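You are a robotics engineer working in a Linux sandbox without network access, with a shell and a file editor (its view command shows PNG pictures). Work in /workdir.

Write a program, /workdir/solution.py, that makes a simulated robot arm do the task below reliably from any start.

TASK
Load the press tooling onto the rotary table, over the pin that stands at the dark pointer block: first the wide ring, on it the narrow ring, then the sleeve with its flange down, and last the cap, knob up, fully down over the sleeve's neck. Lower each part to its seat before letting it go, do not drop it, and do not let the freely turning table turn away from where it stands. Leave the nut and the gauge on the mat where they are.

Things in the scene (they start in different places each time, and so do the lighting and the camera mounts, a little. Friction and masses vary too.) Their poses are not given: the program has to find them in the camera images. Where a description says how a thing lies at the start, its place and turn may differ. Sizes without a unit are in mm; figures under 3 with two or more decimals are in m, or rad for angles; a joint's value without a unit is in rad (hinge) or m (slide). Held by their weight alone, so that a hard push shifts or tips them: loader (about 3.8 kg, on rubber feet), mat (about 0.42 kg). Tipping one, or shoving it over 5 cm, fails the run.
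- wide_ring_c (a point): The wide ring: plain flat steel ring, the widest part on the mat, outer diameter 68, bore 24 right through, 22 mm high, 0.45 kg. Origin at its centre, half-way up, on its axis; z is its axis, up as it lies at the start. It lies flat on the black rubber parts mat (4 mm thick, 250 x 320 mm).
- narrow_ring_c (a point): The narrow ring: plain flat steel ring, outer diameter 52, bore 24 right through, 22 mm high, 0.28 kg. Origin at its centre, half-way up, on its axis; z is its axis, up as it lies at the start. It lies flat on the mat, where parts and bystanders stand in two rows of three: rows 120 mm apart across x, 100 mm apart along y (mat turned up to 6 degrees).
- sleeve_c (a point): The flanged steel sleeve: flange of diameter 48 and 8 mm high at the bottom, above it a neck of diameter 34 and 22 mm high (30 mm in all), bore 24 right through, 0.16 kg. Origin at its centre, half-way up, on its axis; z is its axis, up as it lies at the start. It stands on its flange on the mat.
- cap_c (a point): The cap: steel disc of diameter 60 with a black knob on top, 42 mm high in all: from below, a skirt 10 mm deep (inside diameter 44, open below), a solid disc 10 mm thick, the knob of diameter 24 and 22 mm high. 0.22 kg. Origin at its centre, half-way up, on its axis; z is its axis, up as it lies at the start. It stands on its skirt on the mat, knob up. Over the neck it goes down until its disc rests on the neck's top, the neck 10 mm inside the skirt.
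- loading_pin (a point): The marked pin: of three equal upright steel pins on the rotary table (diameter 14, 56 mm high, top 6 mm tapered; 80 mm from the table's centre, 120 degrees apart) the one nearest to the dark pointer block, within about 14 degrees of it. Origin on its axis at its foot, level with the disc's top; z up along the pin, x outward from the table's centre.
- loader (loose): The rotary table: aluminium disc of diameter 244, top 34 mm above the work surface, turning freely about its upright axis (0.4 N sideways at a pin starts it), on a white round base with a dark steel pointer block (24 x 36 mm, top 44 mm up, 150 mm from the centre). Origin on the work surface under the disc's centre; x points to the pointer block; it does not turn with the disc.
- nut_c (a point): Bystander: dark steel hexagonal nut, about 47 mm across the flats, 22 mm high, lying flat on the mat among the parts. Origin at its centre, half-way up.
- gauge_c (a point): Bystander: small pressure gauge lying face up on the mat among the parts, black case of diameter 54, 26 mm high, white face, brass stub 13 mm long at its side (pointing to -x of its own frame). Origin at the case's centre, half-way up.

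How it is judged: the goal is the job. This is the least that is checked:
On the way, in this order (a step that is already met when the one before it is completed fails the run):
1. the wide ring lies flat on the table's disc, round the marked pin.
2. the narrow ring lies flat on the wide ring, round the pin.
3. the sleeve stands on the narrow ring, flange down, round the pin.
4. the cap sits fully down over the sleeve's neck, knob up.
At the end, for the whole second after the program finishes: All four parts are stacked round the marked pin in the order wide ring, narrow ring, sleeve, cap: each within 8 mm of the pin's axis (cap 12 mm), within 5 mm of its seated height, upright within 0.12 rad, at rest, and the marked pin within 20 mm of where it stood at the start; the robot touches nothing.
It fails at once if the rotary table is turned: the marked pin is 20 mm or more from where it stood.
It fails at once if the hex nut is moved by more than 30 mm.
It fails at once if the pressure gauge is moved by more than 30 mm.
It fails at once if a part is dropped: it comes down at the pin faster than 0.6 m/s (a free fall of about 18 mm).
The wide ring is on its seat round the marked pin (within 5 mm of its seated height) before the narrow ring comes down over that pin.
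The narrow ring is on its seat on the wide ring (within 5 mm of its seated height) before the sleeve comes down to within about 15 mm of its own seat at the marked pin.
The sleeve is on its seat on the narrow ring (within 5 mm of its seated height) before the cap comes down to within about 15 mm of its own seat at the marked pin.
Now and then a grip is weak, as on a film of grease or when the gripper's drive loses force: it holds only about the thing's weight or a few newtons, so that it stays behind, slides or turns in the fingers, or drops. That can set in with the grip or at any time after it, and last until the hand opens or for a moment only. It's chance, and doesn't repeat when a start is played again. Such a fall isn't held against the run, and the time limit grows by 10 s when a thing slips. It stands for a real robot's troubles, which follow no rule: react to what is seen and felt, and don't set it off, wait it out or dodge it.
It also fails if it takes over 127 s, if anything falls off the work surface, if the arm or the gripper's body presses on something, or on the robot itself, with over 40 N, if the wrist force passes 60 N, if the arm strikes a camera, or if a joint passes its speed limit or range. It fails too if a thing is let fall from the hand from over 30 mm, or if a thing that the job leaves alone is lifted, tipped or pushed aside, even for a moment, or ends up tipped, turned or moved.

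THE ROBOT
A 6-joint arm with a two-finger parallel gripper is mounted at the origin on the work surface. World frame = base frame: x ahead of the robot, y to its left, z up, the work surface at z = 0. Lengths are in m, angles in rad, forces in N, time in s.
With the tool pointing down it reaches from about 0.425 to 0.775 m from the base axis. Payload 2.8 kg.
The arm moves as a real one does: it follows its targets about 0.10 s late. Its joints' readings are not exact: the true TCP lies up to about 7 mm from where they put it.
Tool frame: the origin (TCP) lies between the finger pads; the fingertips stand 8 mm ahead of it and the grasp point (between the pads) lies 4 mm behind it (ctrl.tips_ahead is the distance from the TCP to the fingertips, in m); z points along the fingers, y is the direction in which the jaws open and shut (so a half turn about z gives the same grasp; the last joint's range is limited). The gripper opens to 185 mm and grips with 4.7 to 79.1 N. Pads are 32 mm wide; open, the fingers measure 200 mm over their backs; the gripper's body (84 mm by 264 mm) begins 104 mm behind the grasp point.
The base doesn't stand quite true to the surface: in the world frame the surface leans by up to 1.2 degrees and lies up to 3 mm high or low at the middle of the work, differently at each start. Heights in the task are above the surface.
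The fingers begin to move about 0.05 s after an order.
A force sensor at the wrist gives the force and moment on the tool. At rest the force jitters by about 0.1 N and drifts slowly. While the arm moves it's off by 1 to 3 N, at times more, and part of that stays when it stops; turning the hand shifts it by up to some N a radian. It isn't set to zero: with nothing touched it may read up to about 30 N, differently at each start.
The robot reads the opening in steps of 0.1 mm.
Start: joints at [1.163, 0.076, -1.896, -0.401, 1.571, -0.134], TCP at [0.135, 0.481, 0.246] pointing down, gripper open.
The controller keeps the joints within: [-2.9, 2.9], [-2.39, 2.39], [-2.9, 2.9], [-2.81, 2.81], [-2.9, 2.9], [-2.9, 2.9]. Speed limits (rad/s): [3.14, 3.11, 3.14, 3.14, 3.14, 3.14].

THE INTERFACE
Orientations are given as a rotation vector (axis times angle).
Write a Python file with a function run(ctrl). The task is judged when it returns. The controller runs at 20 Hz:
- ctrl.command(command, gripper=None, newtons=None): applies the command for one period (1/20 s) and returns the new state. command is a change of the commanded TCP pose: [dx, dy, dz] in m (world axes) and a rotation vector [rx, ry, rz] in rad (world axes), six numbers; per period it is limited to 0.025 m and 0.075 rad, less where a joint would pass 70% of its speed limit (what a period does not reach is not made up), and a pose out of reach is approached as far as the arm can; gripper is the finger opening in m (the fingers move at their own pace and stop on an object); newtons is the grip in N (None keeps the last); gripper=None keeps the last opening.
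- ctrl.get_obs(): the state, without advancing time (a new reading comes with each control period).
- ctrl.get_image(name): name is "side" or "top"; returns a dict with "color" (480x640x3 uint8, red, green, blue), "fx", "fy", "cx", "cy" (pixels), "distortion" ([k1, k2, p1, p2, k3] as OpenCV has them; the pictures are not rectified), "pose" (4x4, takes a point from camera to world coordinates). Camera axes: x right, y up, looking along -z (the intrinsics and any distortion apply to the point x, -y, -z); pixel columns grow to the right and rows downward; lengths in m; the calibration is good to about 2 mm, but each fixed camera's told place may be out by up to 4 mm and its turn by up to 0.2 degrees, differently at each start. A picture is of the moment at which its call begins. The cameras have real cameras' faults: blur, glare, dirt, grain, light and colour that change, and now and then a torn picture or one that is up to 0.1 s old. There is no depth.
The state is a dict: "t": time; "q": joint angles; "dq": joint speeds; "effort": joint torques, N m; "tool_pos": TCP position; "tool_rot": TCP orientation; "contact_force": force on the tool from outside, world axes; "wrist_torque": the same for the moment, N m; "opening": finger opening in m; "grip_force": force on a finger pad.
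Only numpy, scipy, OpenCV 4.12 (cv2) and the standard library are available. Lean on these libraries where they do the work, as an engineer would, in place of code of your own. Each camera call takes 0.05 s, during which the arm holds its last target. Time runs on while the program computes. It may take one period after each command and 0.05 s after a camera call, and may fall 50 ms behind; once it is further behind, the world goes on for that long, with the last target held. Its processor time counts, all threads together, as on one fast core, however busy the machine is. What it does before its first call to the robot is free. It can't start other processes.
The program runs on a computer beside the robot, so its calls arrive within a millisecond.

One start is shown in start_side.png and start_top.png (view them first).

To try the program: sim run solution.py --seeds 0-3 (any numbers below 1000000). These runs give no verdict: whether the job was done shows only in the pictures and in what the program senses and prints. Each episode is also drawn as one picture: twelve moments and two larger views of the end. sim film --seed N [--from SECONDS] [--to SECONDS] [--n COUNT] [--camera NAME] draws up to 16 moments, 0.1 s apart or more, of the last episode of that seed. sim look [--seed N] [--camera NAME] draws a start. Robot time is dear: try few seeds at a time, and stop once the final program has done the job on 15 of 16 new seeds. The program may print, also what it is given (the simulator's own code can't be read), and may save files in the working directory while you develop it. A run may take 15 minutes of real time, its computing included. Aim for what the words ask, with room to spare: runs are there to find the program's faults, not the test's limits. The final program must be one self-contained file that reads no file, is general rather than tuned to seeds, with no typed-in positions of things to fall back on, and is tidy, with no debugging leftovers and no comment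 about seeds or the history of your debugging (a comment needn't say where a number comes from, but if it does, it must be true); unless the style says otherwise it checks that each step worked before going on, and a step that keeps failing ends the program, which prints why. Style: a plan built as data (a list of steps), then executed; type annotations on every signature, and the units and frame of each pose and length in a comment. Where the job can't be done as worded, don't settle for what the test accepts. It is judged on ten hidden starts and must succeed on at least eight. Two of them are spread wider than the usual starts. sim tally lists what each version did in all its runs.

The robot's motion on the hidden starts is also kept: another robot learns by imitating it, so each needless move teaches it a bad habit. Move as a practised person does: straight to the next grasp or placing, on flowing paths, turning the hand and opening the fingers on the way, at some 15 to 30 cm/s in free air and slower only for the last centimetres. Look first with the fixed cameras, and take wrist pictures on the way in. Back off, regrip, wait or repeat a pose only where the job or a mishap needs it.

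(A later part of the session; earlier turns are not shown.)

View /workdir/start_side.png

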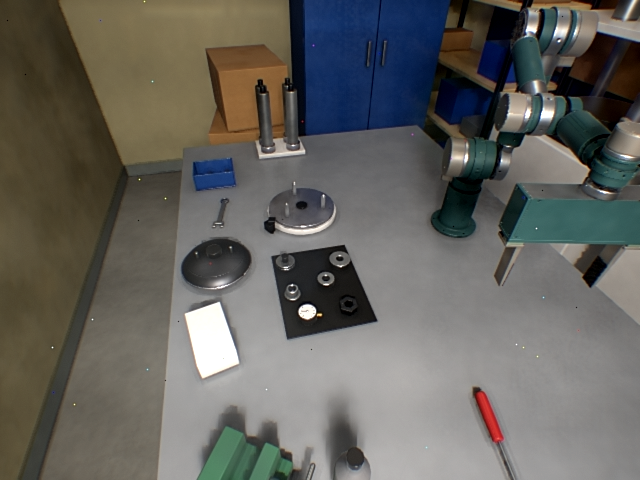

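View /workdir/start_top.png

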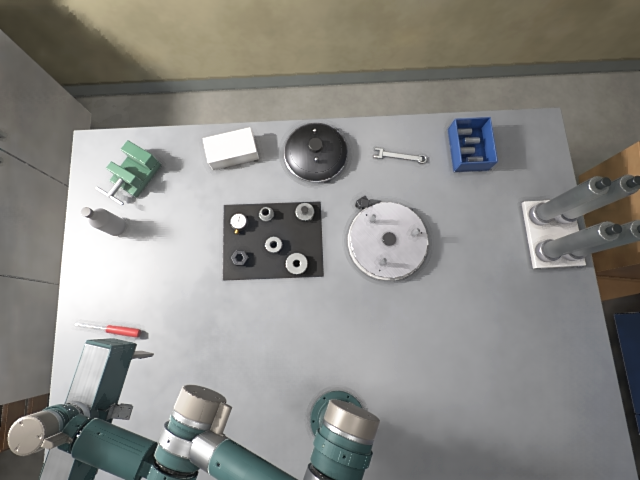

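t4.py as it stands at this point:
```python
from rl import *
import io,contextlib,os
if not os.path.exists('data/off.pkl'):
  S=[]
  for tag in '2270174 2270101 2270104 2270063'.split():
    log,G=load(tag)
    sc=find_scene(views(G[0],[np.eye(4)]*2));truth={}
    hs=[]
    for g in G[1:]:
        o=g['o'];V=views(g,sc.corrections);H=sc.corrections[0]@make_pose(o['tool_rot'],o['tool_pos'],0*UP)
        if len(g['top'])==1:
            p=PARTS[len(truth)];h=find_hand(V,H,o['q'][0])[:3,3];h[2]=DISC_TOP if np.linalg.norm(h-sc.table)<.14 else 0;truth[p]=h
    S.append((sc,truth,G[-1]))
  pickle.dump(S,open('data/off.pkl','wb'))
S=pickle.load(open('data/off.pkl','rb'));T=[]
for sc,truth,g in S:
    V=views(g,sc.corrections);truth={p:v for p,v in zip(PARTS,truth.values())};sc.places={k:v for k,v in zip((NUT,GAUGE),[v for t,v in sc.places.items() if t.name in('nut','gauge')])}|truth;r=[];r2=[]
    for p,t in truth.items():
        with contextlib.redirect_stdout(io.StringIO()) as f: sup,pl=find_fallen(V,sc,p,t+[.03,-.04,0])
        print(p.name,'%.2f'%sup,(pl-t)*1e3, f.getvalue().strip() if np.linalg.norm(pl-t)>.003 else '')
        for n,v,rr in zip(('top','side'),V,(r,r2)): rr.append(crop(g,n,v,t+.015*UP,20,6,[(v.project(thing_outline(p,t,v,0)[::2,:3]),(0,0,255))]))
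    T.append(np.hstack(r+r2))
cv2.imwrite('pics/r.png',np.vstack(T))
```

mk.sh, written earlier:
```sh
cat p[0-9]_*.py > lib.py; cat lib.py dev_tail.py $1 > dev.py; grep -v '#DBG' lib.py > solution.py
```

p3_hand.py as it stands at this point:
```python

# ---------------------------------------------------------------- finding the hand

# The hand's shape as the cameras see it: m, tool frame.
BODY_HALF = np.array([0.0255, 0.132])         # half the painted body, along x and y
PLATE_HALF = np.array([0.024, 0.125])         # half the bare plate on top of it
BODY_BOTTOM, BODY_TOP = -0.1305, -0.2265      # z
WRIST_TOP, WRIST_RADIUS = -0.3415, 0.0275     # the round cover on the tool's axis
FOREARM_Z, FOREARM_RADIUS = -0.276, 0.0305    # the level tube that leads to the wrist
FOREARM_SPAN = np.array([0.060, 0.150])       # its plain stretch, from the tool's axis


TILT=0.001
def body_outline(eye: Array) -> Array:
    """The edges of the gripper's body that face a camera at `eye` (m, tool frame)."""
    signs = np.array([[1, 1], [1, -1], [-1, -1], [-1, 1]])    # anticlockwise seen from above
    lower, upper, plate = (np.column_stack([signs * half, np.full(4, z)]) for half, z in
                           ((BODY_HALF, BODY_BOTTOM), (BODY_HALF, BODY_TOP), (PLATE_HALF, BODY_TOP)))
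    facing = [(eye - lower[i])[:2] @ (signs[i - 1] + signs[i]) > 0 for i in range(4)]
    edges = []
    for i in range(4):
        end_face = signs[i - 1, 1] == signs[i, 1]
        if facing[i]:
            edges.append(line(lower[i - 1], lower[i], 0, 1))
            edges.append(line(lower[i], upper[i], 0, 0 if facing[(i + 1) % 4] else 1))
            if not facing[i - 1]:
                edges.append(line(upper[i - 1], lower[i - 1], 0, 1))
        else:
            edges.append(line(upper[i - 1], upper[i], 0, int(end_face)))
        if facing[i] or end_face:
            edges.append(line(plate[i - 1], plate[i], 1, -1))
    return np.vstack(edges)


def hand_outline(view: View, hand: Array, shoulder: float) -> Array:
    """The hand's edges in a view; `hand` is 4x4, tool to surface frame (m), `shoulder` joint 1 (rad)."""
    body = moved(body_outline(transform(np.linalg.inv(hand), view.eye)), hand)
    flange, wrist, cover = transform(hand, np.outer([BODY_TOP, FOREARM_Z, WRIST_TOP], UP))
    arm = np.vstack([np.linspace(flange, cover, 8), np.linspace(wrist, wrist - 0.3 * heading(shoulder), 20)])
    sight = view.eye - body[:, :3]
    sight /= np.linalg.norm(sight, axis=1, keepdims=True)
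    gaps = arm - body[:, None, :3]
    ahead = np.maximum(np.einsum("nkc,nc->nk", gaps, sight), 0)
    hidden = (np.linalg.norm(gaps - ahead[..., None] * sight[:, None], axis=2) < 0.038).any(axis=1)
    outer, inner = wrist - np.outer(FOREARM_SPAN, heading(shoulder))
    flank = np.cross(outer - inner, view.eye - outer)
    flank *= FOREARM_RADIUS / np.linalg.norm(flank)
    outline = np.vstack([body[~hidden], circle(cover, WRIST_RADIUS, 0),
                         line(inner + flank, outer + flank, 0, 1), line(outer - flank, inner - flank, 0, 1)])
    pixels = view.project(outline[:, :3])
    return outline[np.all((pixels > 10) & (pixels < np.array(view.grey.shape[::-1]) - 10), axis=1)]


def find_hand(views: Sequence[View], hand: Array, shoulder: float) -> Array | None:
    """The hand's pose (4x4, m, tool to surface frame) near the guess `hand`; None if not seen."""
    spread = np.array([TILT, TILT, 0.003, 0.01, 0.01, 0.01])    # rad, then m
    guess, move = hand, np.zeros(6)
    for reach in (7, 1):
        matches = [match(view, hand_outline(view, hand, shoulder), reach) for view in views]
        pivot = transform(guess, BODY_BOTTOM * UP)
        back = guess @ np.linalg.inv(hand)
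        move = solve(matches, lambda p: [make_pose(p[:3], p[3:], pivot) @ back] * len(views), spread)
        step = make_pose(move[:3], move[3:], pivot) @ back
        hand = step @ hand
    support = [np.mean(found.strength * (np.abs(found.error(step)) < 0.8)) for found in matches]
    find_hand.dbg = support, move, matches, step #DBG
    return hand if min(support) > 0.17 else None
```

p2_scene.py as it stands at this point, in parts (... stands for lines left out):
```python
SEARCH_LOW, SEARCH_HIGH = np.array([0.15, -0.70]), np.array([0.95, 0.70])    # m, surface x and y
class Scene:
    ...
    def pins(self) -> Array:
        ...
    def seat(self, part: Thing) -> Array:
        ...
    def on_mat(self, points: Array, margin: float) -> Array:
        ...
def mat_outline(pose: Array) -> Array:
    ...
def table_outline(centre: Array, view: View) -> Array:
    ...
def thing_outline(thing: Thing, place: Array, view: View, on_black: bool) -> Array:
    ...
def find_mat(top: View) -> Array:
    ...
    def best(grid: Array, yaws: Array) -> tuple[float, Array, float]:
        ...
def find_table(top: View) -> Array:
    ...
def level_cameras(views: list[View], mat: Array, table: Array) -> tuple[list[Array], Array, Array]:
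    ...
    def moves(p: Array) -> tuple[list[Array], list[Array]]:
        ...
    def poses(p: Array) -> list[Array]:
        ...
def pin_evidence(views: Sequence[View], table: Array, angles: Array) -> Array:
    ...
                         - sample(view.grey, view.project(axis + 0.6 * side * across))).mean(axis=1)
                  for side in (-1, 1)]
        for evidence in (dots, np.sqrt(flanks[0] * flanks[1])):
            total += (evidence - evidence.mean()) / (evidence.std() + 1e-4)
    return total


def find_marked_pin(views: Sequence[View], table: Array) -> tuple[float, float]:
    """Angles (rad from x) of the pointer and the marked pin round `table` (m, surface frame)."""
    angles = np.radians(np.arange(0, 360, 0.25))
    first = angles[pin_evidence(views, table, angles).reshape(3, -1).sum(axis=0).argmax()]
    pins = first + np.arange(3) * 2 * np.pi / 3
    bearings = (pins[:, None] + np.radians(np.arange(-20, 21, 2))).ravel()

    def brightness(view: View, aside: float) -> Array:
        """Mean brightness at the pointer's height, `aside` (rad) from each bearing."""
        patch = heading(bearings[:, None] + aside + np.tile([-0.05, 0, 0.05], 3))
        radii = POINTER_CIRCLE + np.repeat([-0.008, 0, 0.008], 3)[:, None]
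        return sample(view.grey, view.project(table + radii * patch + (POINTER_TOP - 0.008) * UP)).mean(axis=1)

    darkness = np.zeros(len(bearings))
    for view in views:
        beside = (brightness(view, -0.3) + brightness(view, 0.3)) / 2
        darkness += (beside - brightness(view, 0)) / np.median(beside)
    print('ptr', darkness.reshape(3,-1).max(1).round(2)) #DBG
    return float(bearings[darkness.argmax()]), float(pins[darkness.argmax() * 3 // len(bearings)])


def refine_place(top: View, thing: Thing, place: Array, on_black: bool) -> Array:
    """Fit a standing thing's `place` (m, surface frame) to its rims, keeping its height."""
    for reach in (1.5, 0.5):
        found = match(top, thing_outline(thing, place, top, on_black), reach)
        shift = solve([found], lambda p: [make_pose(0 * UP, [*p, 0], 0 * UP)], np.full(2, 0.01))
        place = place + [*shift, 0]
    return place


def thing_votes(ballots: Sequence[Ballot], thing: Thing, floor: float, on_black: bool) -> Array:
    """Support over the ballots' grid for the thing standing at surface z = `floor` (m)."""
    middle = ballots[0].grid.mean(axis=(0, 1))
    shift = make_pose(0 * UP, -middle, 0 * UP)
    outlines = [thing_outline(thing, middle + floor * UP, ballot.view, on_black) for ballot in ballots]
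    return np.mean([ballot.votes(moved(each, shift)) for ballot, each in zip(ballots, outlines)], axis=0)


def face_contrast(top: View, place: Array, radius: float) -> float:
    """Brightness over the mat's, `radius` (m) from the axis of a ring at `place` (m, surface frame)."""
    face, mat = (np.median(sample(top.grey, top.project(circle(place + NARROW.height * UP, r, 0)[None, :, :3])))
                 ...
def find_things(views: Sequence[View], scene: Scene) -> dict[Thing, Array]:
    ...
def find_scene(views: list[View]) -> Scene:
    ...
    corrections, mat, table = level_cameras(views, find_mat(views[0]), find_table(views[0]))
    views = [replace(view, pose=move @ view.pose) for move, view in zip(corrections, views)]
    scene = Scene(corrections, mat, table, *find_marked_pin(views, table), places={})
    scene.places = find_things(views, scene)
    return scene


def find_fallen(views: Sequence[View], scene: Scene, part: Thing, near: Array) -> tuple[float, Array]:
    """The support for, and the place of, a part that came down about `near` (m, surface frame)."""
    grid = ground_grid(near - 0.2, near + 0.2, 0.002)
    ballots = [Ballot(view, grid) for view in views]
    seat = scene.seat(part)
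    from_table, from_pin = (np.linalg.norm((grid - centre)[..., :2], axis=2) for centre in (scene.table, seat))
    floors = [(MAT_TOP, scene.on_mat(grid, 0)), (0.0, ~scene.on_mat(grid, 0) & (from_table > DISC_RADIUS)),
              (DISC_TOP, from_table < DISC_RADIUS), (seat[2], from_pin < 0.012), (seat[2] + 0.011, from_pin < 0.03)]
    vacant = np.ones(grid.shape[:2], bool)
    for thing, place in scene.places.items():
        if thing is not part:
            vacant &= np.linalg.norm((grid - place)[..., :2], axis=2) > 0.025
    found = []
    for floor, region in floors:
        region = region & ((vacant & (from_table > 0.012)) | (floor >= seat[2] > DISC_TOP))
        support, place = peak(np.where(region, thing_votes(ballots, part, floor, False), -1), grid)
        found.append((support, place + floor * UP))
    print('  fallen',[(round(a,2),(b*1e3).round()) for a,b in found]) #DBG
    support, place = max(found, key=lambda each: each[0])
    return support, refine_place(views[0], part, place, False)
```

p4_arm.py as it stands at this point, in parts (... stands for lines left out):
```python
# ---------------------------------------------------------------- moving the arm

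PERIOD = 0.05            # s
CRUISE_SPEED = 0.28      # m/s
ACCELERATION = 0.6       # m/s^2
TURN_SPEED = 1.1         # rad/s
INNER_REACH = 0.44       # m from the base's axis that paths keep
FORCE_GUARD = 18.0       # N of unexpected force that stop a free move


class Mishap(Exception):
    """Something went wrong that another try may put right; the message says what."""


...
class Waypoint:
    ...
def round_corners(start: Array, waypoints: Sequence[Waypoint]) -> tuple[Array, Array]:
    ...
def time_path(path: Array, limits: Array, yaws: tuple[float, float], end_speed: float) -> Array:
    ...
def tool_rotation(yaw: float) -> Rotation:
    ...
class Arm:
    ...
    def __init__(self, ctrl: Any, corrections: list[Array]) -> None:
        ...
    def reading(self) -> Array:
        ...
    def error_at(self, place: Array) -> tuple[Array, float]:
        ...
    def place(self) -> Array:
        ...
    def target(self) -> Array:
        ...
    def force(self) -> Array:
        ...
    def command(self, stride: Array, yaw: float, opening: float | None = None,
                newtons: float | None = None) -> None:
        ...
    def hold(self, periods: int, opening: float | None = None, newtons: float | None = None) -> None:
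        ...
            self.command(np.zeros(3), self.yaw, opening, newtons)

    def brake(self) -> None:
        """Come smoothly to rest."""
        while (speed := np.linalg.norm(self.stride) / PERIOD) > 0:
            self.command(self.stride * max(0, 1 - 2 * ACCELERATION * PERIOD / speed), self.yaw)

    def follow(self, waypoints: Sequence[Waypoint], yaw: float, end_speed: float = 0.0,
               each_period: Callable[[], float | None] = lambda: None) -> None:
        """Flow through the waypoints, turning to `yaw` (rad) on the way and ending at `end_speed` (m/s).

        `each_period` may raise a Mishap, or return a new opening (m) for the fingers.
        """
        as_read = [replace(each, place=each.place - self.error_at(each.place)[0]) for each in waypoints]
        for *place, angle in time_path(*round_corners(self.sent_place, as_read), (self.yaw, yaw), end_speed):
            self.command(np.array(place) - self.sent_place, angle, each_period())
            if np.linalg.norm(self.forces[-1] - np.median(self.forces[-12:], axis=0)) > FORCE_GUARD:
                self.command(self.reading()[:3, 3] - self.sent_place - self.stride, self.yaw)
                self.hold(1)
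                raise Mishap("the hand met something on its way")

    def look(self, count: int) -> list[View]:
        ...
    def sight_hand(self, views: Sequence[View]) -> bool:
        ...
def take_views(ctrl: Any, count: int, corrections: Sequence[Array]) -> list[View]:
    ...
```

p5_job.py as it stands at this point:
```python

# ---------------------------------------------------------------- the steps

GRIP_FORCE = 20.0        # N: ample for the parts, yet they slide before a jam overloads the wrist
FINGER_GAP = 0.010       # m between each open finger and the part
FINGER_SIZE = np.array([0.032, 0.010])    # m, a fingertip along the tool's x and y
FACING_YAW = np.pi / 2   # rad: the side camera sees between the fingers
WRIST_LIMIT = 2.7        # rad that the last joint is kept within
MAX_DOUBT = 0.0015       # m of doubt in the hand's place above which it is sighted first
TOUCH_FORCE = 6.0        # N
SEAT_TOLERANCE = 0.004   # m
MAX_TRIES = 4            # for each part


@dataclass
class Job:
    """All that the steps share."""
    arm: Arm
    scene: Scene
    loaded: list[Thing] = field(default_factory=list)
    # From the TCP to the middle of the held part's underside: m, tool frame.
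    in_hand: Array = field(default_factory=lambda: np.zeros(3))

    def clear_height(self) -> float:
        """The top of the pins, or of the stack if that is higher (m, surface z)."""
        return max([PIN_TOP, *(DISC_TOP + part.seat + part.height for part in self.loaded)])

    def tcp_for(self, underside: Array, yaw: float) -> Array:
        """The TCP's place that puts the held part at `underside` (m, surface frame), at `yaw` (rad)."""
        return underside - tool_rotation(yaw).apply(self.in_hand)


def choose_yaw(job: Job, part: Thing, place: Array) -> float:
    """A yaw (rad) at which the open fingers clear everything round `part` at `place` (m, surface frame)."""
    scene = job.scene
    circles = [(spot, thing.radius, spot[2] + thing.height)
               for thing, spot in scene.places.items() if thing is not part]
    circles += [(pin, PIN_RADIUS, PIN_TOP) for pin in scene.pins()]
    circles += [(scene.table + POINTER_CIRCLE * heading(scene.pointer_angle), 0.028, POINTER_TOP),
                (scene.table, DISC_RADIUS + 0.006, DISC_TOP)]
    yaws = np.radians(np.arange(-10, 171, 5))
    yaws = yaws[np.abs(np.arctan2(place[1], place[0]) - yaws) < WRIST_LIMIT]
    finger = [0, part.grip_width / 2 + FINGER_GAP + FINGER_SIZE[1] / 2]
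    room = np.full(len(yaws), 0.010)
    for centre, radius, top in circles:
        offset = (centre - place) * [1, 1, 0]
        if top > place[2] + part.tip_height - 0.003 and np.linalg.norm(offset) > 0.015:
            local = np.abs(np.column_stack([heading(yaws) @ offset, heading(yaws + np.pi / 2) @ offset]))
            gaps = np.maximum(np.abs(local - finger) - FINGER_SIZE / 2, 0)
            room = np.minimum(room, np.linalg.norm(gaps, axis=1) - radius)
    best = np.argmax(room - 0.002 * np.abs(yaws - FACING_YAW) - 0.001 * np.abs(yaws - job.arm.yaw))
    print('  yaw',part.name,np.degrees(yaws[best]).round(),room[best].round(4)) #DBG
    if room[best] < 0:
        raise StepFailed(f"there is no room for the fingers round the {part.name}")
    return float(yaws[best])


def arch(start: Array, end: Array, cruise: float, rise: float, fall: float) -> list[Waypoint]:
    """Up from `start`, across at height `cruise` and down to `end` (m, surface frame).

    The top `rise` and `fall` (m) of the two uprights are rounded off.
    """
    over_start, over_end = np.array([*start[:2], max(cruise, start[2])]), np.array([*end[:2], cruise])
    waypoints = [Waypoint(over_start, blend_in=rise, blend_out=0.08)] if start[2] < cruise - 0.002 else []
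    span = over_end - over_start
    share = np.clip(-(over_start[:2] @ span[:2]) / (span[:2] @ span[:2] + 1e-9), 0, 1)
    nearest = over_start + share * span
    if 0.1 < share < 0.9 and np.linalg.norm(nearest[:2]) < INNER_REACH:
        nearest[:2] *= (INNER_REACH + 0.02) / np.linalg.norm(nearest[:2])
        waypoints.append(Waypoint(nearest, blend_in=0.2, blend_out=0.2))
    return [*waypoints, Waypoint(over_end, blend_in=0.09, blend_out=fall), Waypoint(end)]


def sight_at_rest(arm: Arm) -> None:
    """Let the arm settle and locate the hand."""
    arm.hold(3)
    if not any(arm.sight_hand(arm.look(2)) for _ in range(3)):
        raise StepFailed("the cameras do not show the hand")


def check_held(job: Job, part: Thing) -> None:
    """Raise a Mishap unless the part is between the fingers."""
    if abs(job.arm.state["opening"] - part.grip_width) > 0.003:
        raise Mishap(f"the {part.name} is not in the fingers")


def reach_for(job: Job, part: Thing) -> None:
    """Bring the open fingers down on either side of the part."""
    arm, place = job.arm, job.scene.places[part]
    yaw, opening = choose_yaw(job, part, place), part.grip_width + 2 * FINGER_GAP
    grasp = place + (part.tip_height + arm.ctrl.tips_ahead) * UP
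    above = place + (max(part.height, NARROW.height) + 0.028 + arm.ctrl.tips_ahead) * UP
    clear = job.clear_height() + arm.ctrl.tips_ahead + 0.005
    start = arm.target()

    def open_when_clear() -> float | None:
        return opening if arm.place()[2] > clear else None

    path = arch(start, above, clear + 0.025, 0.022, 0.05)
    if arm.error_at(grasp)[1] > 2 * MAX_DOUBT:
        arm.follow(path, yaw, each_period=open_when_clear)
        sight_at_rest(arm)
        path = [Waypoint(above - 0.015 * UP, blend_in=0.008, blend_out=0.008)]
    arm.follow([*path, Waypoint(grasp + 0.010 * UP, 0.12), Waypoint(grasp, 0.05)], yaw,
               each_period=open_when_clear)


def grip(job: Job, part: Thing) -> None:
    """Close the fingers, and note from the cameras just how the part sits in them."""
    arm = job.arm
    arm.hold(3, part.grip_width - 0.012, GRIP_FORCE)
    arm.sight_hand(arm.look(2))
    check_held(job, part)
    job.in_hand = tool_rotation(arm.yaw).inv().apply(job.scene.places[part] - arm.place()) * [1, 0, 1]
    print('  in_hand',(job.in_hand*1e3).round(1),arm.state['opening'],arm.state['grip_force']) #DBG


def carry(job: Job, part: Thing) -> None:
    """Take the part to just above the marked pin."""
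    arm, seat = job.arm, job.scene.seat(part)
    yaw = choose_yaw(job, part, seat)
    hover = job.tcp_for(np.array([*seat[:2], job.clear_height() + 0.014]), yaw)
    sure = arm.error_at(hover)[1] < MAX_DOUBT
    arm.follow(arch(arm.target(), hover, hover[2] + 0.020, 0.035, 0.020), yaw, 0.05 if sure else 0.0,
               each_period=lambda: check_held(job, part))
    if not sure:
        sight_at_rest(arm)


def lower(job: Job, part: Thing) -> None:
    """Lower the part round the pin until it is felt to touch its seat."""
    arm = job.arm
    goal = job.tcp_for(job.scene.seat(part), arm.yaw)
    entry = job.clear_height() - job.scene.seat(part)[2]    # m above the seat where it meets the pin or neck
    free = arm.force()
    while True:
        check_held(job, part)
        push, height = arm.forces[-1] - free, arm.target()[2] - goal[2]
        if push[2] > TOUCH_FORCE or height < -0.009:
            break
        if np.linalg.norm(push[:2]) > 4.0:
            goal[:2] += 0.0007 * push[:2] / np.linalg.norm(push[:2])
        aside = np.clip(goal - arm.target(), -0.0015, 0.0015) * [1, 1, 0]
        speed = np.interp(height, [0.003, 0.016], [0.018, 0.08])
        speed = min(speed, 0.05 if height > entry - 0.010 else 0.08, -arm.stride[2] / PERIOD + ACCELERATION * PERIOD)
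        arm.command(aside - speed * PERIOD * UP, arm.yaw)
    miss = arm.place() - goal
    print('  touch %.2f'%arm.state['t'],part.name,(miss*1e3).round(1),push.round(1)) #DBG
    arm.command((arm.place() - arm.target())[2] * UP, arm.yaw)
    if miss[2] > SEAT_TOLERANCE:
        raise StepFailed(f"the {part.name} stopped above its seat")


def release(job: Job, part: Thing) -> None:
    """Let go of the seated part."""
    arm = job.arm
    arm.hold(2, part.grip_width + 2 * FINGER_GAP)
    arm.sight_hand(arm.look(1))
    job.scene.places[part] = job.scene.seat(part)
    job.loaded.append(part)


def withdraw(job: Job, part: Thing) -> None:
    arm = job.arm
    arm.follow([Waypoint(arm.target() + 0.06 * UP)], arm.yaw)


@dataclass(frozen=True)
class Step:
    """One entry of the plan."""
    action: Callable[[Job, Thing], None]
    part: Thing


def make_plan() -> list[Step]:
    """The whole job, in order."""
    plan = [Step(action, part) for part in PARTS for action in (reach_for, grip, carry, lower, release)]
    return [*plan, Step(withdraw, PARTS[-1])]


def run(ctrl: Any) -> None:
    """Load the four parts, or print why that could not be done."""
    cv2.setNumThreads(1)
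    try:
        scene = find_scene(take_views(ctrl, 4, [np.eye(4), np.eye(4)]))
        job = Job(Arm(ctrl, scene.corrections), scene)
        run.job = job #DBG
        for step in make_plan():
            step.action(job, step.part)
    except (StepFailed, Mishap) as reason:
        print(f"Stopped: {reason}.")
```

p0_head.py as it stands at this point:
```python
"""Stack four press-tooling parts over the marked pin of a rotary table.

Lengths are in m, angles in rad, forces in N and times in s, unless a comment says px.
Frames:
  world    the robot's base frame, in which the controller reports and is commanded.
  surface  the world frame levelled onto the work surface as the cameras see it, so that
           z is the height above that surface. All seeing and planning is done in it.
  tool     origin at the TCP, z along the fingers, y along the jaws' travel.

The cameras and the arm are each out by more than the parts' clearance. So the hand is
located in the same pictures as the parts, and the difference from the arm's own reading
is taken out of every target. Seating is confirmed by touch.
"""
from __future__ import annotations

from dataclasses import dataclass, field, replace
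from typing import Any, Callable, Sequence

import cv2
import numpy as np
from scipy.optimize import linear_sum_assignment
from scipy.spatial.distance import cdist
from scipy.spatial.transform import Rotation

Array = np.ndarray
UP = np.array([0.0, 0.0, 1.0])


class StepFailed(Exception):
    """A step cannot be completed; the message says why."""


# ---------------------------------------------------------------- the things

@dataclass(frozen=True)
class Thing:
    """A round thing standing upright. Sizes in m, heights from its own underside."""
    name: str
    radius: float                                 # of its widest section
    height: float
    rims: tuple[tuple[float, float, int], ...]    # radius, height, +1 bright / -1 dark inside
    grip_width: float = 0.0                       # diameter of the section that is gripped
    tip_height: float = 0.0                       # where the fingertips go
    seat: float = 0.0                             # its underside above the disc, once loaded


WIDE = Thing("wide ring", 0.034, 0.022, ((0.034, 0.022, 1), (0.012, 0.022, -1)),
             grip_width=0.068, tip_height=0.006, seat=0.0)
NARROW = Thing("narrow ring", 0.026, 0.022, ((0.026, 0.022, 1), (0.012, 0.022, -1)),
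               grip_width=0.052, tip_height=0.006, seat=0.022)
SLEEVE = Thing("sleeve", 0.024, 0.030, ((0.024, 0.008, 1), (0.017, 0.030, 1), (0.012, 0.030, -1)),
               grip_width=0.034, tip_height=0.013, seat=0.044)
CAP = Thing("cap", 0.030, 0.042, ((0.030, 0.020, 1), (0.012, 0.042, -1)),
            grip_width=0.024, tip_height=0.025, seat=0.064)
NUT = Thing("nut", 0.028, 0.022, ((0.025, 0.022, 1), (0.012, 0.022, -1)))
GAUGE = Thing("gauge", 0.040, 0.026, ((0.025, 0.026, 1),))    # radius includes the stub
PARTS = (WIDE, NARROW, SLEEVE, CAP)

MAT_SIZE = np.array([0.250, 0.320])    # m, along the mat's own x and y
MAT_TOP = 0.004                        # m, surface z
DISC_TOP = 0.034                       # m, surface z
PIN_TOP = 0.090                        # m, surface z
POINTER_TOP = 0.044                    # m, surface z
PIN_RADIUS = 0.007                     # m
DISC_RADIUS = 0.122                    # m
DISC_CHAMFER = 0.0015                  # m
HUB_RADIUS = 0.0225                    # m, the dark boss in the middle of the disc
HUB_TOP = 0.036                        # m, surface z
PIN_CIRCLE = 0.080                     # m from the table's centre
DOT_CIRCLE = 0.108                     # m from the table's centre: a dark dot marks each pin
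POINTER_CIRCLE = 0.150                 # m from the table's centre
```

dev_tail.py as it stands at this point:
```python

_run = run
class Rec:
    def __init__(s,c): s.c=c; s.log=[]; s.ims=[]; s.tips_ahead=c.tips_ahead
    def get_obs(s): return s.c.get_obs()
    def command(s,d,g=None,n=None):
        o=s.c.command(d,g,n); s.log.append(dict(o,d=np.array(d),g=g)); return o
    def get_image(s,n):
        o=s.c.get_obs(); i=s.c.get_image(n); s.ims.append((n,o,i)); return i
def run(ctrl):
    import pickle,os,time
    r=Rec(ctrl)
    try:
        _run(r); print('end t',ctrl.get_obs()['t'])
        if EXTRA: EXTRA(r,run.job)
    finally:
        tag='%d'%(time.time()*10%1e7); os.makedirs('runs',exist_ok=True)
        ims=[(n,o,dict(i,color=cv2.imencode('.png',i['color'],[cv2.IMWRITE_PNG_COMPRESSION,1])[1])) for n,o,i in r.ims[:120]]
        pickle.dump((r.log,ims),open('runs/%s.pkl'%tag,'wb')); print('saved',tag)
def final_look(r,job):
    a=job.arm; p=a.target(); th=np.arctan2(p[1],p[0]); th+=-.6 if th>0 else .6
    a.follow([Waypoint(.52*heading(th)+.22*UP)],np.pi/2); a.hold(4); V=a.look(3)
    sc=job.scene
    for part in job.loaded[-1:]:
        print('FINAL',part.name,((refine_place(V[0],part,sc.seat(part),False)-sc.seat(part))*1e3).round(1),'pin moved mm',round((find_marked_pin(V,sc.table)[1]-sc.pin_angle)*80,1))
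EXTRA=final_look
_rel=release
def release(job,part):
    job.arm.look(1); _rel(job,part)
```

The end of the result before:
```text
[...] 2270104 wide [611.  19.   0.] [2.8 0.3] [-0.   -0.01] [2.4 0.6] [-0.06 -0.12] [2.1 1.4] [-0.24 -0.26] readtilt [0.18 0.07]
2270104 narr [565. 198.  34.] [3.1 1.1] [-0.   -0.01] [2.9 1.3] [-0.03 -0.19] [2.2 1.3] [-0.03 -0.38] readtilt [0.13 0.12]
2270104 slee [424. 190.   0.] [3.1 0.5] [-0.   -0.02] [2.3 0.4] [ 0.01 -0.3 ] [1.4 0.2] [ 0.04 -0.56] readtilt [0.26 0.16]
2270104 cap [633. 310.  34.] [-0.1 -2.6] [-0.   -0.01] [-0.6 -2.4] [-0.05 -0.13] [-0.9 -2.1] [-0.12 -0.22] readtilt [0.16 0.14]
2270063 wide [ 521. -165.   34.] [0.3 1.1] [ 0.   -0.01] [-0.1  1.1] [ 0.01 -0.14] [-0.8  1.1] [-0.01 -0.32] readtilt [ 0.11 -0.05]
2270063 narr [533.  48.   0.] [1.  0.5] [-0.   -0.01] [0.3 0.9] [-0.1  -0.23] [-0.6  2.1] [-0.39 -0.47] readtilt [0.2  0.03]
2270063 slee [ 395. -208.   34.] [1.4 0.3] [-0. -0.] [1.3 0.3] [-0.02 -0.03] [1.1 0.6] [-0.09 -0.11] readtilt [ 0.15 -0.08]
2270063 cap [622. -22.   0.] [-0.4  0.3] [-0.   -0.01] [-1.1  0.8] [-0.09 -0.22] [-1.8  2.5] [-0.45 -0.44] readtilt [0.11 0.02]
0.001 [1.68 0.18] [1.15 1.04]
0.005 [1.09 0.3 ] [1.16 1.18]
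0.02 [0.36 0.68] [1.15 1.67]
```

```bash
cd /workdir; python3 - <<'E'
s=open('p3_hand.py').read()
s=s.replace("TILT=0.001\n","").replace("TILT, TILT","0.006, 0.006")
open('p3_hand.py','w').write(s)

s=open('p2_scene.py').read()
a=s.index("def refine_place(");b=s.index("def thing_votes(")
s=s[:a]+'''def refine_place(top: View, thing: Thing, place: Array, on_black: bool) -> Array:
    """Fit a standing thing's `place` (m, surface frame), keeping its height.

    Unless it is `on_black` rubber, only its dark bore or knob is clear enough to go by.
    """
    dark_height = thing.height - (0.007 if thing is CAP else 0)    # the knob's side is dark too
    for reach in (1.5, 0.5):
        found = match(top, thing_outline(thing, place, top, True) if on_black
                      else circle(place + dark_height * UP, thing.rims[-1][0], -1), reach)
        shift = solve([found], lambda p: [make_pose(0 * UP, [*p, 0], 0 * UP)], np.full(2, 0.01))
        place = place + [*shift, 0]
    return place


'''+s[b:]
a=s.index("def find_fallen(")
s=s[:a].rstrip()+'''


def find_fallen(views: Sequence[View], scene: Scene, part: Thing, near: Array) -> Array | None:
    """The place of a part that came down upright about `near` (m, surface frame); None if not seen."""
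    grid = ground_grid(near - 0.22, near + 0.22, 0.002)
    ballots = [Ballot(view, grid) for view in views]

    def within(radius: float, centre: Array) -> Array:
        return np.linalg.norm((grid - centre)[..., :2], axis=2) < radius

    taken = np.any([within(0.025, place) for thing, place in scene.places.items() if thing is not part], axis=0)
    mat, disc = scene.on_mat(grid, 0), within(DISC_RADIUS, scene.table)
    floors = [(MAT_TOP, mat & ~taken), (0.0, ~mat & ~disc & ~taken),
              (DISC_TOP, disc & ~taken & ~within(0.012, scene.table)),
              (scene.seat(part)[2], within(0.025, scene.seat(part)))]
    found = [(*peak(np.where(region, thing_votes(ballots, part, floor, False), -1), grid), floor)
             for floor, region in floors]
    print('  fallen',[(round(a,2),(b*1e3).round()[:2].tolist()) for a,b,c in found]) #DBG
    support, place, floor = max(found, key=lambda each: each[0])
    if support < 0.18:
        return None
    return refine_place(views[0], part, place + floor * UP, bool(scene.on_mat(place, part.radius)))

'''
s=s.replace('''def find_marked_pin(views''','''def find_pin_angle(views: Sequence[View], table: Array, middle: float, reach: float) -> float:
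    """The angle (rad from x) of a pin round `table` (m, surface frame), within `reach` of `middle`."""
    turns = np.radians(np.arange(-60, 300, 0.25))
    evidence = pin_evidence(views, table, middle + turns).reshape(3, -1).sum(axis=0)
    turns = turns[:len(evidence)]
    return middle + float(turns[np.where(np.abs(turns) <= reach, evidence, -np.inf).argmax()])


def find_marked_pin(views''')
s=s.replace('''    angles = np.radians(np.arange(0, 360, 0.25))
    first = angles[pin_evidence(views, table, angles).reshape(3, -1).sum(axis=0).argmax()]
    pins = first + np.arange(3) * 2 * np.pi / 3
''','''    pins = find_pin_angle(views, table, 0.0, np.pi) + np.arange(3) * 2 * np.pi / 3
''')
open('p2_scene.py','w').write(s)

s=open('p4_arm.py').read()
a=s.index("    def follow(");b=s.index("    def look(")
s=s[:a]+'''    def stop_short(self) -> None:
        """Stop at once, by taking the target back to where the arm has got to in height."""
        self.command((self.reading()[2, 3] - self.sent_place[2]) * UP, self.yaw)
        self.stride = np.zeros(3)

    def follow(self, waypoints: Sequence[Waypoint], yaw: float, end_speed: float = 0.0,
               each_period: Callable[[], float | None] = lambda: None) -> None:
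        """Flow through the waypoints, turning to `yaw` (rad) on the way and ending at `end_speed` (m/s).

        `each_period` may raise a Mishap, or return a new opening (m) for the fingers.
        """
        as_read = [replace(each, place=each.place - self.error_at(each.place)[0]) for each in waypoints]
        for count, (*place, angle) in enumerate(
                time_path(*round_corners(self.sent_place, as_read), (self.yaw, yaw), end_speed)):
            self.command(np.array(place) - self.sent_place, angle, each_period())
            jolt = self.forces[-1] - np.median(self.forces[-6:], axis=0)
            if count > 5 and np.linalg.norm(jolt) > FORCE_GUARD:
                self.stop_short()
                raise Mishap("the hand met something on its way")
        if np.linalg.norm((self.reading()[:3, 3] - self.sent_place)[:2]) > 0.010:
            self.hold(6)
            self.sent_place = self.reading()[:3, 3]
            raise Mishap("the arm did not get where it was sent")

'''+s[b:]
s=s.replace("FORCE_GUARD = 18.0 ","FORCE_GUARD = 12.0 ")
open('p4_arm.py','w').write(s)

s=open('p5_job.py').read()
a=s.index("GRIP_FORCE =");b=s.index("def choose_yaw")
s=s[:a]+'''GRIP_FORCE = 20.0        # N: ample for the parts, yet they slide before a jam overloads the wrist
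LIGHT_GRIP = 5.0         # N: lets the pads slide down a part that is standing on something
FINGER_GAP = 0.010       # m between each open finger and the part
FINGER_SIZE = np.array([0.032, 0.010])    # m, a fingertip along the tool's x and y
FACING_YAW = np.pi / 2   # rad, surface frame: the side camera faces the gripper's body
WRIST_LIMIT = 2.7        # rad that the last joint is kept within
MAX_DOUBT = 0.0015       # m of doubt in the hand's place above which it is sighted before the pin
TOUCH_FORCE = 6.0        # N upward that count as a part touching down
PRESS_FORCE = 17.0       # N upward: more than the pads' friction under the light grip
SIDE_FORCE = 4.0         # N sideways to which a part on its way down gives way
SEAT_TOLERANCE = 0.005   # m above its seat within which a touch counts as seated
MAX_SLIDE = 0.020        # m that a part can slide down the pads and still be held
MAX_MISHAPS = 3          # that are put right for each part


@dataclass
class Job:
    """All that the steps share. Places are in m, in the surface frame."""
    arm: Arm
    scene: Scene
    homes: dict[Thing, Array]                        # where each thing stood at the start
    loaded: list[Thing] = field(default_factory=list)
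    mishaps: Counter[Thing] = field(default_factory=Counter)
    held_opening: float | None = None                # m, as read on gripping; None if nothing is held
    in_hand: Array = field(default_factory=lambda: np.zeros(3))    # the held part's underside: m, tool frame

    def clear_height(self) -> float:
        """The top of the pins, or of the stack if that is higher (m, surface z)."""
        return max([PIN_TOP, *(DISC_TOP + part.seat + part.height for part in self.loaded)])

    def tcp_for(self, underside: Array, yaw: float) -> Array:
        """The TCP's place that puts the held part at `underside` (m, surface frame), at `yaw` (rad)."""
        return underside - tool_rotation(yaw).apply(self.in_hand)


'''+s[b:]
a=s.index("def sight_at_rest")
s=s[:a]+'''def sight_at_rest(arm: Arm) -> None:
    """Let the arm settle and locate the hand, with more pictures if the light is poor."""
    arm.hold(3)
    if not any(arm.sight_hand(arm.look(count)) for count in (2, 4, 8)):
        raise StepFailed("the cameras do not show the hand")


def check_held(job: Job, part: Thing) -> None:
    """Raise a Mishap if the fingers have closed further since they gripped the part."""
    if job.arm.state["opening"] < job.held_opening - 0.003:
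        job.held_opening = None
        raise Mishap(f"the {part.name} slipped out of the fingers")


def descend(job: Job, part: Thing, goal: Array, force: float, depth: float, top_speed: float) -> float | None:
    """Lower the held part towards the TCP place `goal` (m, surface frame), giving way sideways.

    Returns the height (m) above the goal at which `force` (N) was met, or None if it was
    not met down to `depth` (m) below the goal. `top_speed` is in m/s.
    """
    arm, free, goal = job.arm, job.free_force, goal.copy()
    while (height := arm.place()[2] - goal[2]) > -depth:
        check_held(job, part)
        push = arm.forces[-1] - free
        if push[2] > force:
            print('  touch %.2f'%arm.state['t'],part.name,((arm.place()-goal)*1e3).round(1),push.round(1)) #DBG
            arm.stop_short()
            if height < SEAT_TOLERANCE or arm.forces[-1][2] - free[2] > force / 2:
                return height
        elif np.linalg.norm(push[:2]) > SIDE_FORCE:
            print('  side',push.round(1),round(height*1e3)) #DBG
            goal[:2] += 0.0007 * push[:2] / np.linalg.norm(push[:2])
        to_go = goal - arm.target()
        speed = min(top_speed, np.interp(-to_go[2], [0.003, 0.016], [0.018, 0.08]),
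                    max(0, -arm.stride[2] / PERIOD) + ACCELERATION * PERIOD)
        arm.command(np.append(np.clip(to_go[:2], -0.0015, 0.0015), -speed * PERIOD), arm.yaw)
    arm.stop_short()
    return None


def open_fingers(job: Job, part: Thing) -> None:
    """Open the fingers clear of the part, sighting the hand meanwhile."""
    arm = job.arm
    opening = max(part.grip_width, arm.state["opening"]) + 2 * FINGER_GAP
    job.held_opening = None
    arm.hold(2, opening)
    arm.sight_hand(arm.look(1))
    for _ in range(20):
        if arm.state["opening"] > opening - FINGER_GAP:
            return
        arm.hold(1)
    raise StepFailed("the fingers do not open")


def reach_for(job: Job, part: Thing) -> None:
    """Bring the open fingers down on either side of the part."""
    arm, place = job.arm, job.scene.places[part]
    yaw, opening = choose_yaw(job, part, place), part.grip_width + 2 * FINGER_GAP
    grasp = place + (part.tip_height + arm.ctrl.tips_ahead) * UP
    above = place + (part.height + 0.028 + arm.ctrl.tips_ahead) * UP
    clear = job.clear_height() + 0.005 + arm.ctrl.tips_ahead

    def open_when_clear() -> float | None:
        return opening if arm.place()[2] > clear else None

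    path = arch(arm.target(), above, max(clear + 0.025, above[2] + 0.010), 0.022, 0.05)
    if arm.error_at(grasp)[1] > 2 * MAX_DOUBT:
        arm.follow(path, yaw, each_period=open_when_clear)
        sight_at_rest(arm)
        path = [Waypoint(above - 0.015 * UP, blend_in=0.008, blend_out=0.008)]
    if job.mishaps[part]:    # a fallen part may lean, and so stand higher than it seems
        path += [Waypoint(above - 0.016 * UP), Waypoint(grasp, 0.025)]
    else:
        path += [Waypoint(grasp + 0.010 * UP, 0.12), Waypoint(grasp, 0.05)]
    arm.follow(path, yaw, each_period=open_when_clear)


def grip(job: Job, part: Thing) -> None:
    """Close the fingers, and note from the cameras just how the part sits in them."""
    arm = job.arm
    arm.hold(3, part.grip_width - 0.012, GRIP_FORCE)
    arm.sight_hand(arm.look(2))
    print('  grip',arm.state['opening'],arm.state['grip_force']) #DBG
    if abs(arm.state["opening"] - part.grip_width) > 0.005:
        raise Mishap(f"the fingers did not close on the {part.name}")
    if arm.state["grip_force"] < GRIP_FORCE / 2:
        print(f"The grip on the {part.name} is weak: gripping again.")
        open_fingers(job, part)
        arm.hold(6, part.grip_width - 0.012, GRIP_FORCE)
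    job.held_opening = arm.state["opening"]
    job.in_hand = tool_rotation(arm.yaw).inv().apply(job.scene.places[part] - arm.place()) * [1, 0, 1]
    print('  in_hand',(job.in_hand*1e3).round(1)) #DBG


def carry_over(job: Job, part: Thing, place: Array, end_speed: float) -> None:
    """Take the held part over `place` (m, surface frame), just clear of the pins; `end_speed` is in m/s."""
    yaw = choose_yaw(job, part, place)
    hover = job.tcp_for(np.array([*place[:2], job.clear_height() + 0.014]), yaw)
    job.arm.follow(arch(job.arm.target(), hover, hover[2] + 0.020, 0.035, 0.020), yaw, end_speed,
                   each_period=lambda: check_held(job, part))
    job.free_force = job.arm.force()


def carry(job: Job, part: Thing) -> None:
    """Take the part to the marked pin, and sight the hand there unless its error is already known."""
    seat = job.scene.seat(part)
    sure = job.arm.error_at(seat + 0.04 * UP)[1] < MAX_DOUBT and not job.mishaps[part]
    carry_over(job, part, seat, 0.05 if sure else 0.0)
    if not sure:
        sight_at_rest(job.arm)


def lower(job: Job, part: Thing) -> None:
    """Lower the part round the pin until it is felt to touch its seat."""
    arm, seat = job.arm, job.scene.seat(part)
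    goal = job.tcp_for(seat, arm.yaw)
    height = descend(job, part, goal, TOUCH_FORCE, 0.014, 0.07)
    if height is None:
        raise Mishap(f"the {part.name} met no seat")
    if height > MAX_SLIDE:
        raise Mishap(f"the {part.name} caught on the pin")
    if height > SEAT_TOLERANCE:
        # Either it has slid down the pads and is seated, or it is caught. Only in the first
        # case can the fingers slide all the way down to where they belong.
        print(f"The {part.name} touched {1000 * height:.0f} mm early: feeling for its seat.")
        arm.hold(2, part.grip_width - 0.012, LIGHT_GRIP)
        if descend(job, part, goal, PRESS_FORCE, 0.0, 0.015) is not None:
            arm.hold(2, part.grip_width - 0.012, GRIP_FORCE)
            raise Mishap(f"the {part.name} caught above its seat")


def release(job: Job, part: Thing) -> None:
    """Let go of the seated part."""
    open_fingers(job, part)
    job.scene.places[part] = job.scene.seat(part)
    job.loaded.append(part)


def withdraw(job: Job, part: Thing) -> None:
    """Lift the hand clear of the last part."""
    arm = job.arm
    arm.follow([Waypoint(arm.target() + (part.height - part.tip_height + 0.035) * UP)], arm.yaw)
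    arm.hold(3)


def put_down(job: Job, part: Thing) -> None:
    """After a mishap, free the hand; a part still held goes back to its place on the mat."""
    arm = job.arm
    arm.brake()
    if job.held_opening is not None:
        carry_over(job, part, job.homes[part], 0.05)
        descend(job, part, job.tcp_for(job.homes[part], arm.yaw), TOUCH_FORCE, 0.006, 0.07)
    open_fingers(job, part)


def look_again(job: Job, part: Thing) -> None:
    """Move the arm out of the cameras' way, and find where the part and the marked pin now are."""
    arm, scene = job.arm, job.scene
    near = arm.place()
    bearing, height = np.arctan2(near[1], near[0]), job.clear_height() + 0.05
    for swing in (-0.45, 0.6) if bearing > -0.25 else (0.55, 1.0):    # rad about the base
        aside = (INNER_REACH + 0.03) * heading(bearing + swing) + height * UP
        arm.follow(arch(arm.target(), aside, height, 0.03, 0.0), float(np.clip(arm.yaw, 1.0, 1.8)))
        views = arm.look(3)
        if (place := find_fallen(views, scene, part, near)) is not None:
            break
    else:
        raise StepFailed(f"the {part.name} is not to be seen standing upright")
    scene.pin_angle = find_pin_angle(views, scene.table, scene.pin_angle, 0.25)
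    scene.places[part] = place
    print('  found',(place*1e3).round(1),'pin',(scene.seat(part)*1e3).round(1)) #DBG
    if np.linalg.norm(place - scene.seat(part)) < 0.007:
        print(f"The {part.name} has come down on its seat.")
        job.loaded.append(part)


# ---------------------------------------------------------------- the plan

@dataclass(frozen=True)
class Step:
    """One entry of the plan: an action, and the part it is done with."""
    action: Callable[[Job, Thing], None]
    part: Thing


def plan_loading(parts: Sequence[Thing]) -> list[Step]:
    """The steps that load these parts, in order."""
    return [Step(action, part) for part in parts for action in (reach_for, grip, carry, lower, release)]


def plan_recovery(part: Thing) -> list[Step]:
    """The steps after a mishap with `part`: tidy up, then load it and the parts after it."""
    return [Step(put_down, part), Step(look_again, part), *plan_loading(PARTS[PARTS.index(part):])]


def execute(job: Job, plan: list[Step]) -> None:
    """Do the steps in order, and plan anew after a mishap."""
    while plan:
        step = plan.pop(0)
        if step.part in job.loaded:
            continue
        try:
            step.action(job, step.part)
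        except Mishap as mishap:
            job.mishaps[step.part] += 1
            if job.mishaps[step.part] > MAX_MISHAPS:
                raise StepFailed(f"{mishap}, after {MAX_MISHAPS} fresh tries") from mishap
            print(f"Mishap at {job.arm.state['t']:.1f} s: {mishap}.")
            plan = plan_recovery(step.part)


def run(ctrl: Any) -> None:
    """Load the four parts, or print why that could not be done."""
    cv2.setNumThreads(1)
    try:
        scene = find_scene(take_views(ctrl, 4, [np.eye(4), np.eye(4)]))
        job = Job(Arm(ctrl, scene.corrections), scene, dict(scene.places))
        run.job = job #DBG
        execute(job, plan_loading(PARTS))
        print("All four parts are seated round the marked pin.")
    except StepFailed as reason:
        print(f"Stopped: {reason}.")
'''
s=s.replace('''# m, as read on gripping; None if nothing is held
''','''# m, as read on gripping; None if nothing is held
    free_force: Array = field(default_factory=lambda: np.zeros(3))    # N, world axes: with the part in the air
''')
# withdrawing belongs to releasing the last part
s=s.replace('''    job.scene.places[part] = job.scene.seat(part)
    job.loaded.append(part)


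def withdraw(job: Job, part: Thing) -> None:
    """Lift the hand clear of the last part."""
    arm = job.arm
    arm.follow([Waypoint(arm.target() + (part.height - part.tip_height + 0.035) * UP)], arm.yaw)
    arm.hold(3)
''','''    job.scene.places[part] = job.scene.seat(part)


def withdraw(job: Job, part: Thing) -> None:
    """Lift the hand clear of the last part."""
    arm = job.arm
    arm.follow([Waypoint(arm.target() + (part.height - part.tip_height + 0.035) * UP)], arm.yaw)
    arm.hold(3)
''').replace('''    open_fingers(job, part)
    job.scene.places[part] = job.scene.seat(part)
''','''    open_fingers(job, part)
    job.scene.places[part] = job.scene.seat(part)
    job.loaded.append(part)
''')
s=s.replace('''def plan_loading(parts: Sequence[Thing]) -> list[Step]:
    """The steps that load these parts, in order."""
    return [Step(action, part) for part in parts for action in (reach_for, grip, carry, lower, release)]


def plan_recovery(part: Thing) -> list[Step]:
    """The steps after a mishap with `part`: tidy up, then load it and the parts after it."""
    return [Step(put_down, part), Step(look_again, part), *plan_loading(PARTS[PARTS.index(part):])]
''','''def plan_loading(job: Job) -> list[Step]:
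    """The steps that load the parts still to be loaded, in order, and clear the hand away."""
    parts = [part for part in PARTS if part not in job.loaded]
    steps = [Step(action, part) for part in parts for action in (reach_for, grip, carry, lower, release)]
    return steps + [Step(withdraw, part) for part in parts[-1:]]


def plan_recovery(part: Thing) -> list[Step]:
    """The steps that free the hand and find `part` again after a mishap."""
    return [Step(put_down, part), Step(look_again, part)]
''')
s=s.replace('''def execute(job: Job, plan: list[Step]) -> None:
    """Do the steps in order, and plan anew after a mishap."""
    while plan:
        step = plan.pop(0)
        if step.part in job.loaded:
            continue
''','''def execute(job: Job) -> None:
    """Do the plan's steps in order; after a mishap, recover and plan what is left."""
    plan = plan_loading(job)
    while plan:
        step = plan.pop(0)
''').replace('''            plan = plan_recovery(step.part)
''','''            plan = [] if step.part in job.loaded else plan_recovery(step.part)
        plan = plan or plan_loading(job)
''').replace("execute(job, plan_loading(PARTS))","execute(job)")
open('p5_job.py','w').write(s)
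s=open('p0_head.py').read()
s=s.replace("from dataclasses","from collections import Counter\nfrom dataclasses")
open('p0_head.py','w').write(s)
s=open('dev_tail.py').read()
s=s[:s.index("_rel=release")].replace("round((find_marked_pin(V,sc.table)[1]-sc.pin_angle)*80,1)","round((find_pin_angle(V,sc.table,sc.pin_angle,.3)-PIN0[0])*80,1)")
s+='''PIN0=[]
_fs=find_scene
def find_scene(v):
    sc=_fs(v);PIN0.append(sc.pin_angle);return sc
'''
open('dev_tail.py','w').write(s)
E
cat > inj1.py <<'E'
# injected faults: sleeve gripped 9 mm high (as if slid), cap aimed 9 mm off once, narrow ring aimed 11 mm off once
_reach=reach_for;_grip=grip;_carry=carry;_desc=descend
def reach_for(job,part):
    if part is SLEEVE and not job.mishaps[part]:
        p=job.scene.places[part];job.scene.places[part]=p+.009*UP;_reach(job,part);job.scene.places[part]=p
    else:_reach(job,part)
def grip(job,part):
    _grip(job,part)
    if not job.mishaps[part]:
        if part is SLEEVE: job.in_hand[2]-=.009
        rad=tool_rotation(np.pi/2).inv().apply(heading(job.scene.pin_angle))
        if part is CAP: job.in_hand+=.009*rad
        if part is NARROW: job.in_hand+=.012*rad
def descend(job,part,goal,force,depth,top):
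    if force>10 and part is SLEEVE:
        print('FLANGE at',_desc(job,part,goal,force,.014,top));return None
    return _desc(job,part,goal,force,depth,top)
E
sh mk.sh inj1.py; python3 t4.py | tail -16 | cut -c1-40; sim run dev.py --seeds 8 | grep -v "^    \(mat\|table\|ptr\)"
```

```text
seed 8: ran (42.98 s, 1.33 s of it while the program computed)
  peaks (forces smoothed over 0.04 s; joint_speed as a share of its limit): {'wrist_N': 49.07, 'joint_speed': 0.36}
  printed:
    margin 0.47 support [0.81 0.77 0.64 0.62 0.56 0.79] next 0.19
      yaw wide ring 90.0 0.01
      sight 3.68 [566. 218.  64.] pred [0. 0. 0.] seen [1.6 0.6 1.3] [0.66 0.7 ]
      sight 4.73 [564. 217.  17.] pred [1.6 0.6 1.3] seen [1.4 0.7 1.2] [0.66 0.72]
      grip 0.066048 20.00492790568387
      in_hand [ 0.2  0.  14. ]
      yaw wide ring 90.0 0.01
      sight 7.78 [ 631. -216.  118.] pred [1.  0.4 0.9] seen [1.6 0.  1.4] [0.68 0.54]
      touch 9.28 wide ring [ 0.8 -0.3 -1.4] [-2.2  2.5 11.5]
      sight 9.53 [ 631. -216.   45.] pred [1.6 0.1 1.4] seen [ 2.2 -0.4  1.5] [0.7  0.56]
      yaw narrow ring 90.0 0.01
      sight 13.38 [404. 275.  18.] pred [1.3 0.7 1.1] seen [ 1.8 -0.2 -0.1] [0.65 0.67]
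      grip 0.051712 19.991126240110233
      in_hand [ 0.8 -0.  13.7]
      yaw narrow ring 90.0 0.01
      touch 16.78 narrow ring [ 2.  -1.  25.5] [ 4.4 -2.7  7.1]
      side [ 5.1 -6.9  1.7] 21
      side [ 4.4 -6.5  1.4] 21
      side [ 3.8 -4.7  3.4] 21
      side [ 2.  -3.8  3.3] 20
      side [ 2.9 -4.1  1.9] 11
      side [ 5.  -5.1  2.6] 8
      side [ 4.3 -4.4  2.2] 6
      side [ 4.5 -4.7  2.6] 4
      side [ 5.  -4.3  1.2] 3
      side [ 4.2 -3.1  4.2] 1
      touch 17.53 narrow ring [-2.7  0.3 -1.3] [-5.  2. 18.]
      sight 17.78 [ 625. -212.   65.] pred [ 2.  -0.2  1.5] seen [ 2.  -0.4  1.9] [0.69 0.58]
      yaw sleeve 90.0 0.01
      sight 21.23 [434. 201.  35.] pred [ 1.8 -0.   0.4] seen [ 2.  -0.3 -0.2] [0.67 0.69]
      grip 0.026624 26.443832239295944
    Mishap at 21.2 s: the fingers did not close on the sleeve.
      sight 21.43 [434. 201.  35.] pred [ 1.9 -0.2  0.1] seen [1.8 0.  0.2] [0.67 0.71]
      fallen [(0.47, [438.0, 201.0]), (0.11, [526.0, 1.0]), (-1.0, [216.0, -19.0]), (-1.0, [216.0, -19.0])]
      found [437.  200.1   4. ] pin [ 631.4 -215.8   78. ]
      yaw sleeve 90.0 0.01
      sight 26.87 [435. 201.  25.] pred [ 1.9 -0.1  0.1] seen [1.6 0.2 0.3] [0.66 0.72]
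      grip 0.033408 19.99731383024482
      in_hand [-0.5  0.  21. ]
      yaw sleeve 90.0 0.01
      sight 30.02 [ 630. -215.  124.] pred [ 1.8 -0.1  1.6] seen [ 1.3 -0.4  2. ] [0.67 0.54]
      touch 30.82 sleeve [ 0.1 -0.2 -0.9] [-2.2  1.2  6.5]
      sight 31.07 [ 630. -215.   96.] pred [ 1.7 -0.3  1.7] seen [ 1.9 -0.2  1.5] [0.69 0.53]
      yaw cap 90.0 0.01
      sight 34.17 [457. 119.  37.] pred [ 1.9 -0.   0.4] seen [1.7 0.8 0.5] [0.68 0.7 ]
      grip 0.023167999999999998 19.98960804892704
      in_hand [-0.8 -0.  34. ]
      yaw cap 90.0 0.01
      touch 36.97 cap [0.6 0.8 8. ] [-1.8  2.3 12.2]
    The cap touched 8 mm early: feeling for its seat.
      sight 37.97 [ 623. -208.  130.] pred [ 1.6 -0.2  1.6] seen [ 1.5 -0.4  1.8] [0.68 0.54]
    All four parts are seated round the marked pin.
    end t 38.7167
    FINAL cap [-3.8  2.2  0. ] pin moved mm -2.4
    saved 2274364
seed 8 drawn, picture: /workdir/pics/film_23_8.png
1 run
Traceback (most recent call last):
  File "/workdir/t4.py", line 19, in <module>
    with contextlib.redirect_stdout(io.StringIO()) as f: sup,pl=find_fallen(V,sc,p,t+[.03,-.04,0])
                                                         ^^^^^^
ValueError: too many values to unpack (expected 2)
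```

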